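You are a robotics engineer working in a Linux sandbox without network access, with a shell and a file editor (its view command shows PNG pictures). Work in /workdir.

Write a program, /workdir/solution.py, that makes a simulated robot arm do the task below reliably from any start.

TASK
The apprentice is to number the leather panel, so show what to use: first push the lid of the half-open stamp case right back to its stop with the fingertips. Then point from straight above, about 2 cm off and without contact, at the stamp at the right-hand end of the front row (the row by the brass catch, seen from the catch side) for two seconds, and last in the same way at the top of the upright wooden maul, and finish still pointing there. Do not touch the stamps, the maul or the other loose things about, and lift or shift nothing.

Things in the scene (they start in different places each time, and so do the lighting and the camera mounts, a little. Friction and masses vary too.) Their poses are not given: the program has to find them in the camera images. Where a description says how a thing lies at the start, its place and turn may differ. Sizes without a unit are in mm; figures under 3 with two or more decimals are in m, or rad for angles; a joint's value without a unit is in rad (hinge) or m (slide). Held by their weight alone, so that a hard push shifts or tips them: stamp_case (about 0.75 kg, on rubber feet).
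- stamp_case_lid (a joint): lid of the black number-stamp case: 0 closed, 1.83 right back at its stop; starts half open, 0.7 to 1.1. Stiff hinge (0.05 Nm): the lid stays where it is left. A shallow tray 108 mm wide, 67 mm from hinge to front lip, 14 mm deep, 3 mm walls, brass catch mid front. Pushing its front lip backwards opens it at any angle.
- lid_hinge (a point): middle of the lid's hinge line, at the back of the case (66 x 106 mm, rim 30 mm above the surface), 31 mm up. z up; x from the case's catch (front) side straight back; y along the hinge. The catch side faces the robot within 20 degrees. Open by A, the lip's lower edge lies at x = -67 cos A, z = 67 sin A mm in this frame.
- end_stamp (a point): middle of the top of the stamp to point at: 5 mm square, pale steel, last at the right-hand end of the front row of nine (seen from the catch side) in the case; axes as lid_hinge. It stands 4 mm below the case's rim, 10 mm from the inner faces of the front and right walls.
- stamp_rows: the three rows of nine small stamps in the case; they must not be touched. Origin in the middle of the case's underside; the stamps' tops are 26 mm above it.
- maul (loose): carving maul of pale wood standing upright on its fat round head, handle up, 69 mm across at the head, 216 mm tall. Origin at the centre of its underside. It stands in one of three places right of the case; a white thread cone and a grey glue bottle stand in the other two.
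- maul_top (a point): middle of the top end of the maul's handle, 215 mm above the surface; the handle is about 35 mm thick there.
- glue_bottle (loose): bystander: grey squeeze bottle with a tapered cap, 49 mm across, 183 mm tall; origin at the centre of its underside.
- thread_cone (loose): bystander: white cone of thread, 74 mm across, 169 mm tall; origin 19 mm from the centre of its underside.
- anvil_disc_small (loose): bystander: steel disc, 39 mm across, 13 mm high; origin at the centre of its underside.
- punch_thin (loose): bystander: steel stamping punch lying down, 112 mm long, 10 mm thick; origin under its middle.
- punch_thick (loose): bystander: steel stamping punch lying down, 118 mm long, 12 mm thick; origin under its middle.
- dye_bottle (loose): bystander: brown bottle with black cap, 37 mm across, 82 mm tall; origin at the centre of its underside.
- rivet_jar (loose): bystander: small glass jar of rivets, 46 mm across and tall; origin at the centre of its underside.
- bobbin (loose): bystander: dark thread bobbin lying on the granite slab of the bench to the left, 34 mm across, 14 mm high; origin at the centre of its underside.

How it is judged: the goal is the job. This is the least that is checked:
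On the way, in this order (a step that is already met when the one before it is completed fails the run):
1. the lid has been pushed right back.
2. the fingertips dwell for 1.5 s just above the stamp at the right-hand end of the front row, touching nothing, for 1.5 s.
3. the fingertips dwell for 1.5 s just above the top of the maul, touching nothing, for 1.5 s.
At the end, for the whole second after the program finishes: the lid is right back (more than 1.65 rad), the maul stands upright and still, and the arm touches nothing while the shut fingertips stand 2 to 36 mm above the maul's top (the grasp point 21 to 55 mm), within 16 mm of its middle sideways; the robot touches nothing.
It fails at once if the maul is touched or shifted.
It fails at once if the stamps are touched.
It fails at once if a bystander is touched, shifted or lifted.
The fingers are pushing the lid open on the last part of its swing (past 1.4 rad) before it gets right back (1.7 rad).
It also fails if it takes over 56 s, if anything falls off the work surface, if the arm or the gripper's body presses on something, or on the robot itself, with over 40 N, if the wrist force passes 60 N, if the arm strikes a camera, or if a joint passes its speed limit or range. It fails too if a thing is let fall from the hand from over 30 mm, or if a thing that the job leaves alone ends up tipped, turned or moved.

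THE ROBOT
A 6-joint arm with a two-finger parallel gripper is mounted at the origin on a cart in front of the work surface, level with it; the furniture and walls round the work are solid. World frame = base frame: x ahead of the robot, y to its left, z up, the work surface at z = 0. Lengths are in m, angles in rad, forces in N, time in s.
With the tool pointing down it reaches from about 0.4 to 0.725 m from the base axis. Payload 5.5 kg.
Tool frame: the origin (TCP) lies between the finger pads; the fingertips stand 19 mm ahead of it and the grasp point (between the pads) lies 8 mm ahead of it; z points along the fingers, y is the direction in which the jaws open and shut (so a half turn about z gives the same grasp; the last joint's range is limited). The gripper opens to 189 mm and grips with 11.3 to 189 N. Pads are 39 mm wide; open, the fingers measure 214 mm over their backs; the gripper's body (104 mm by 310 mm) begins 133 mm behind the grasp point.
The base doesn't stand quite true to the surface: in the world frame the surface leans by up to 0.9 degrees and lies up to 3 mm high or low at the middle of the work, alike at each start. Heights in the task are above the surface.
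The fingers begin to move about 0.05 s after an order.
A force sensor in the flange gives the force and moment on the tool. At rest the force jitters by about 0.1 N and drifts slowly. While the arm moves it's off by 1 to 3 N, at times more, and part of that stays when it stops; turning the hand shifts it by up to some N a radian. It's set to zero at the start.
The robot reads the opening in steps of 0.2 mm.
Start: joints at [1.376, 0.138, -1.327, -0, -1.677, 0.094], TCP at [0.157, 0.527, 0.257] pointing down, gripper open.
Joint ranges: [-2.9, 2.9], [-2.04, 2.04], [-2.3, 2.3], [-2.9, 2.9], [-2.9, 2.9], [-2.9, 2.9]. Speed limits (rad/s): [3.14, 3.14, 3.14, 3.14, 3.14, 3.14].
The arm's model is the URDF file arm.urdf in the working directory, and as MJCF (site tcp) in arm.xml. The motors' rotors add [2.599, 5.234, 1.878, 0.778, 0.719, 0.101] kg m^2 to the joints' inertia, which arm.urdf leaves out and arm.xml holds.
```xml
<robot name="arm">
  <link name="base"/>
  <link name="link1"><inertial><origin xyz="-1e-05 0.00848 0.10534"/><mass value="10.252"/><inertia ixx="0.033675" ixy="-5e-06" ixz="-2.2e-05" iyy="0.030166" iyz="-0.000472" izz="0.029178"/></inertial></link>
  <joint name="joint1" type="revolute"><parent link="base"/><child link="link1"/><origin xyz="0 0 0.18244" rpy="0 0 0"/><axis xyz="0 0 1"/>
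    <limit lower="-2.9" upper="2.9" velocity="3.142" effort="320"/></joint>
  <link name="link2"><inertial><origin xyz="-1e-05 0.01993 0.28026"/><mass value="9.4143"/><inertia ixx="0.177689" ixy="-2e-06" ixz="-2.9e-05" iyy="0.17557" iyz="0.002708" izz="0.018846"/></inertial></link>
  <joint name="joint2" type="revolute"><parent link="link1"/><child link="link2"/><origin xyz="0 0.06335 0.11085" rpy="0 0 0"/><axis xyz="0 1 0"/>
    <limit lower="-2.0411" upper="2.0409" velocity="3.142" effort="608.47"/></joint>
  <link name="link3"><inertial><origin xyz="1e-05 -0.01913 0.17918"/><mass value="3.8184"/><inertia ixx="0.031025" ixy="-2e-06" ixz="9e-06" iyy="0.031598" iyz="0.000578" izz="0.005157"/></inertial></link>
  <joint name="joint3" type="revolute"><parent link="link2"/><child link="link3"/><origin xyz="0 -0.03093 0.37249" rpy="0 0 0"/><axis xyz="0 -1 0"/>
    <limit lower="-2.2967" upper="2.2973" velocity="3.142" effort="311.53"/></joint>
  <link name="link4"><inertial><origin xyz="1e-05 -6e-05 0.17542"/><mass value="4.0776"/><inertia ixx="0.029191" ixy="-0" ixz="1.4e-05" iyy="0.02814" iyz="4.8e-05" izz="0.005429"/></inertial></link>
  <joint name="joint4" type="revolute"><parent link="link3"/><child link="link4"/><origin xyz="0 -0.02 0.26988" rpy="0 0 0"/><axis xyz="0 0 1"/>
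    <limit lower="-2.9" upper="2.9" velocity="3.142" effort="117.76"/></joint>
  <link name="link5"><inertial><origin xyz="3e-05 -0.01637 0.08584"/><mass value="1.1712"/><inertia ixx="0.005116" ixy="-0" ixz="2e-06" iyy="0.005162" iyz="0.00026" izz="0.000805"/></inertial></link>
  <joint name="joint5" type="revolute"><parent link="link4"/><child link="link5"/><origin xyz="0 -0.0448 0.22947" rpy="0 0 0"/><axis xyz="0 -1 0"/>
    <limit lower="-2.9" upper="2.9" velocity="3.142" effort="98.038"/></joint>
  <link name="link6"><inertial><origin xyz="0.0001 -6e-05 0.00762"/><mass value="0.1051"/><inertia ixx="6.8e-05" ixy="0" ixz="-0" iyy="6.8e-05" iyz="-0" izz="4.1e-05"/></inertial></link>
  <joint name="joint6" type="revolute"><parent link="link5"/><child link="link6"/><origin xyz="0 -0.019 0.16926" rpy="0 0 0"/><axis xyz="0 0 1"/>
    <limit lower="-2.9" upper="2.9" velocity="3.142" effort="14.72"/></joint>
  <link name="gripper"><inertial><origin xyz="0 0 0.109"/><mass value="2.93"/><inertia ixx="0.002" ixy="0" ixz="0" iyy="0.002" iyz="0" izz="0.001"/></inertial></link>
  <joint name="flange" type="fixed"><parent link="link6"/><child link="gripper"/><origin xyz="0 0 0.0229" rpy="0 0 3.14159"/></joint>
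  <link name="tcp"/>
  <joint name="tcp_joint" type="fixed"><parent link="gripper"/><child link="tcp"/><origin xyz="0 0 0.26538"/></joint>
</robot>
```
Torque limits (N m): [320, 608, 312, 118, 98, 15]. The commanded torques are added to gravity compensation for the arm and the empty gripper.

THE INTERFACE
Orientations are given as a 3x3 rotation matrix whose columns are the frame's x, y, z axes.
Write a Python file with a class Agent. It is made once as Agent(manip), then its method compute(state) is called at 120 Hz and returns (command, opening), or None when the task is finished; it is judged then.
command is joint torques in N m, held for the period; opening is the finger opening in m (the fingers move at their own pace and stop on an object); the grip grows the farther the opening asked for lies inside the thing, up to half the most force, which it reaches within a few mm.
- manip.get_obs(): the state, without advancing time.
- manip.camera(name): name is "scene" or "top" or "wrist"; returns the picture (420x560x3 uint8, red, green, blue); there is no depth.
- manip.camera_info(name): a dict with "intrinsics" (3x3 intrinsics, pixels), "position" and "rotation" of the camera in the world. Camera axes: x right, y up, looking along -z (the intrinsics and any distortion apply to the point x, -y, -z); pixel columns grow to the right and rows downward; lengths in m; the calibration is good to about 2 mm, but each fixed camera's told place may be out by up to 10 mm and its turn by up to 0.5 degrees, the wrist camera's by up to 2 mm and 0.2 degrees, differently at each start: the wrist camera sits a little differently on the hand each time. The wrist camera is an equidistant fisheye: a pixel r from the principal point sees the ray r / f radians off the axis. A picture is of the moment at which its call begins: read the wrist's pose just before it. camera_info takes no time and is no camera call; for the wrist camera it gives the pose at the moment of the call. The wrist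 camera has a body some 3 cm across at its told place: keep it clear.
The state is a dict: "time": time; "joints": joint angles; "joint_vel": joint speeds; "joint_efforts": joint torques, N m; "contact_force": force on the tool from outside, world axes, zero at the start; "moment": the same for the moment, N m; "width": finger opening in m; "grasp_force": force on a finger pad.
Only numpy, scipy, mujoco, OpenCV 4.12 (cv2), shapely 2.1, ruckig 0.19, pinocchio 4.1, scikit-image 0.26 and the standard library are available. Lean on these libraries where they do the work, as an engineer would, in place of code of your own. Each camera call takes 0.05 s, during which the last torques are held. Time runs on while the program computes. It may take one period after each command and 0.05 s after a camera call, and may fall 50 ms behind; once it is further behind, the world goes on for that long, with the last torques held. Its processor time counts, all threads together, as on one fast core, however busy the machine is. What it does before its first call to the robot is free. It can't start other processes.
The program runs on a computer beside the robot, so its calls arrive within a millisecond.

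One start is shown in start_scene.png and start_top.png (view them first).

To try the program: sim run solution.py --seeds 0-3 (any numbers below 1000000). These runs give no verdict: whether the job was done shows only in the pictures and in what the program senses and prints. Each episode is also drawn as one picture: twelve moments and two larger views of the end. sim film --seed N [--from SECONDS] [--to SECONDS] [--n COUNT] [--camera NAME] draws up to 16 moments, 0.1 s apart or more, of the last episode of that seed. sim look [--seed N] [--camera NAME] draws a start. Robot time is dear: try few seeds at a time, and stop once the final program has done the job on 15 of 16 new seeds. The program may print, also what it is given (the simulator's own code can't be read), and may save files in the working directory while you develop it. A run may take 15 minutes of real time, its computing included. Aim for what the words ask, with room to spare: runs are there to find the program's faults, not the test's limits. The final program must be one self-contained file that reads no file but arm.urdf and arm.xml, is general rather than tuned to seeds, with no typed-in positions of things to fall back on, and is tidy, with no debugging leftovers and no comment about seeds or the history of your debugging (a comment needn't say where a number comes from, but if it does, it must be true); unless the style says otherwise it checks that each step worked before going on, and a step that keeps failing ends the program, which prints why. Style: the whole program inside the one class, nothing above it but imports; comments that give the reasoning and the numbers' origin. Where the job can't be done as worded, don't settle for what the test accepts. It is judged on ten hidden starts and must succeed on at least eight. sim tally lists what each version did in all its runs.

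```bash
cd /workdir; ls -la; cat arm.xml; sim --help
```

View /workdir/start_scene.png

View /workdir/start_top.png

```text
total 728
drwxr-xr-x  3 agent agent   4096 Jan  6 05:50 .
drwxr-xr-x 23 root  root    4096 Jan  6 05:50 ..
-rw-r--r--  1 agent agent   3053 Jan  1  1970 arm.urdf
-rw-r--r--  1 agent agent   2090 Jan  1  1970 arm.xml
drwxr-xr-x  2 agent agent   4096 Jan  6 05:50 pics
-rw-r--r--  1 agent agent 321389 Jan  1  1970 start_scene.png
-rw-r--r--  1 agent agent 399556 Jan  1  1970 start_top.png
<mujoco model="arm">
  <compiler angle="radian" eulerseq="XYZ"/>
  <worldbody>
    <body name="link1" pos="0 0 0.18244" euler="0 0 0">
      <joint name="joint1" axis="0 0 1" range="-2.9 2.9" armature="2.6"/>
      <inertial pos="-1e-05 0.00848 0.10534" mass="10.252" fullinertia="0.033675 0.030166 0.029178 -5e-06 -2.2e-05 -0.000472"/>
      <body name="link2" pos="0 0.06335 0.11085" euler="0 0 0">
        <joint name="joint2" axis="0 1 0" range="-2.0411 2.0409" armature="5.23"/>
        <inertial pos="-1e-05 0.01993 0.28026" mass="9.4143" fullinertia="0.177689 0.17557 0.018846 -2e-06 -2.9e-05 0.002708"/>
        <body name="link3" pos="0 -0.03093 0.37249" euler="0 0 0">
          <joint name="joint3" axis="0 -1 0" range="-2.2967 2.2973" armature="1.88"/>
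          <inertial pos="1e-05 -0.01913 0.17918" mass="3.8184" fullinertia="0.031025 0.031598 0.005157 -2e-06 9e-06 0.000578"/>
          <body name="link4" pos="0 -0.02 0.26988" euler="0 0 0">
            <joint name="joint4" axis="0 0 1" range="-2.9 2.9" armature="0.778"/>
            <inertial pos="1e-05 -6e-05 0.17542" mass="4.0776" fullinertia="0.029191 0.02814 0.005429 -0 1.4e-05 4.8e-05"/>
            <body name="link5" pos="0 -0.0448 0.22947" euler="0 0 0">
              <joint name="joint5" axis="0 -1 0" range="-2.9 2.9" armature="0.719"/>
              <inertial pos="3e-05 -0.01637 0.08584" mass="1.1712" fullinertia="0.005116 0.005162 0.000805 -0 2e-06 0.00026"/>
              <body name="link6" pos="0 -0.019 0.16926" euler="0 0 0">
                <joint name="joint6" axis="0 0 1" range="-2.9 2.9" armature="0.101"/>
                <inertial pos="0.0001 -6e-05 0.00762" mass="0.1051" fullinertia="6.8e-05 6.8e-05 4.1e-05 0 -0 -0"/>
                <body name="gripper" pos="0 0 0.0229" euler="0 0 3.14159">
                  <inertial pos="0 0 0.109" mass="2.93" diaginertia="0.002 0.002 0.001"/>
                  <site name="tcp" pos="0 0 0.26538"/>
                </body>
              </body>
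            </body>
          </body>
        </body>
      </body>
    </body>
  </worldbody>
</mujoco>usage: sim [-h] {run,look,film,tally} ...

positional arguments:
  {run,look,film,tally}

options:
  -h, --help            show this help message and exit
```

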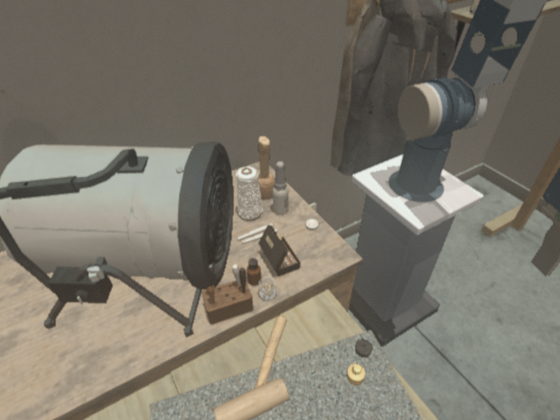

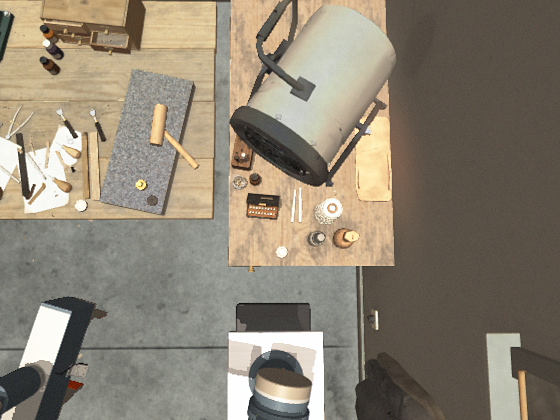

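```bash
cd /workdir; sim run --help; sim look --help; sim film --help; sim tally; ls pics; nproc; python -c "
import cv2
for n in ['scene','top']:
    im=cv2.imread(f'start_{n}.png')
    c=im[120:330,170:400] if n=='scene' else im[100:310,200:430]
    cv2.imwrite(f'/tmp/{n}.png',cv2.resize(c,None,fx=4,fy=4,interpolation=cv2.INTER_CUBIC))
"; sim look --seed 1 --camera wrist
```

View /tmp/scene.png

View /tmp/top.png

```text
usage: sim run [-h] [--seeds SEEDS] [--film] program

positional arguments:
  program

options:
  -h, --help     show this help message and exit
  --seeds SEEDS
  --film
usage: sim look [-h] [--seed SEED] [--camera CAMERA]

options:
  -h, --help       show this help message and exit
  --seed SEED
  --camera CAMERA
usage: sim film [-h] [--seed SEED] [--from START] [--to STOP] [--n N]
                [--camera CAMERA]

options:
  -h, --help       show this help message and exit
  --seed SEED
  --from START
  --to STOP
  --n N
  --camera CAMERA
no runs yet
4
picture: /workdir/pics/look_1.png
```

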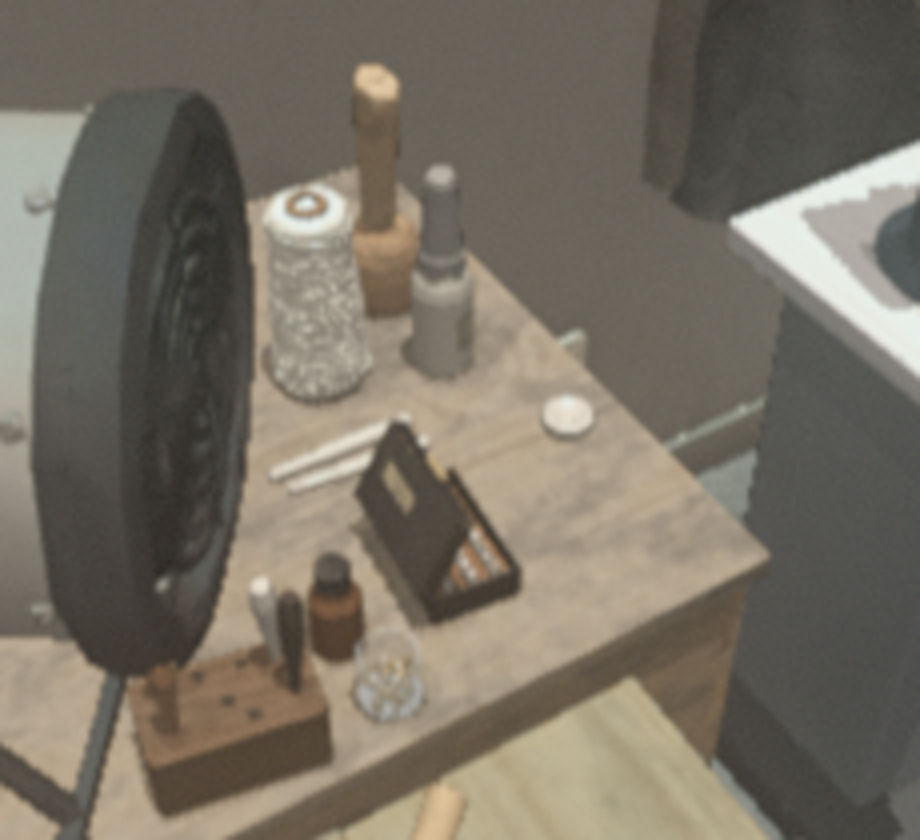

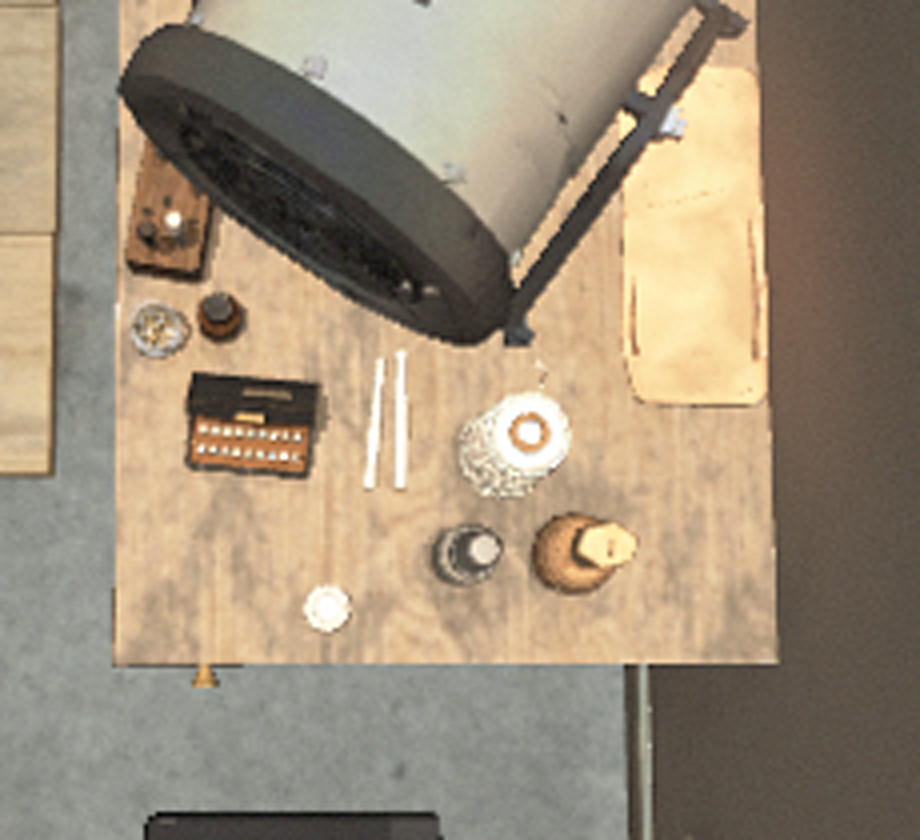

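View /workdir/pics/look_1.png

```bash
cd /workdir; mkdir -p dev; for s in 2 3 4 5 6 7 8 9; do for c in top scene; do sim look --seed $s --camera $c >/dev/null; cp pics/look_$s.png dev/look_${c}_$s.png; done; done; python -c "
import cv2,numpy as np
for n in ['scene','top']:
    L=[]
    for s in range(2,10):
        im=cv2.imread(f'dev/look_{n}_{s}.png'); print(im.shape)
        k=im.shape[1]/560
        c=im[int(120*k):int(330*k),int(170*k):int(400*k)] if n=='scene' else im[int(100*k):int(310*k),int(200*k):int(430*k)]
        L.append(cv2.resize(c,(460,420),interpolation=cv2.INTER_CUBIC))
    cv2.imwrite(f'/tmp/{n}.png',np.vstack([np.hstack(L[:4]),np.hstack(L[4:])]))
"
```

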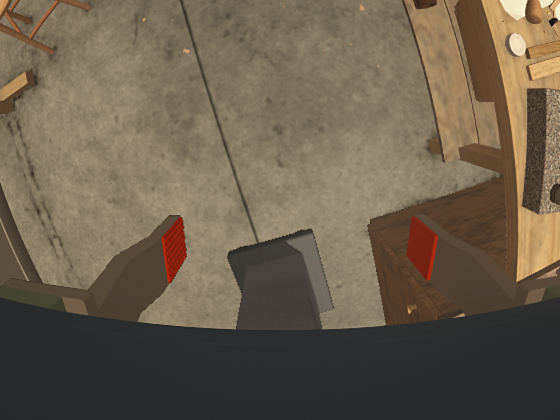

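```text
(420, 560, 3)
(420, 560, 3)
(420, 560, 3)
(420, 560, 3)
(420, 560, 3)
(420, 560, 3)
(420, 560, 3)
(420, 560, 3)
(420, 560, 3)
(420, 560, 3)
(420, 560, 3)
(420, 560, 3)
(420, 560, 3)
(420, 560, 3)
(420, 560, 3)
(420, 560, 3)
```

View /tmp/top.png

View /tmp/scene.png

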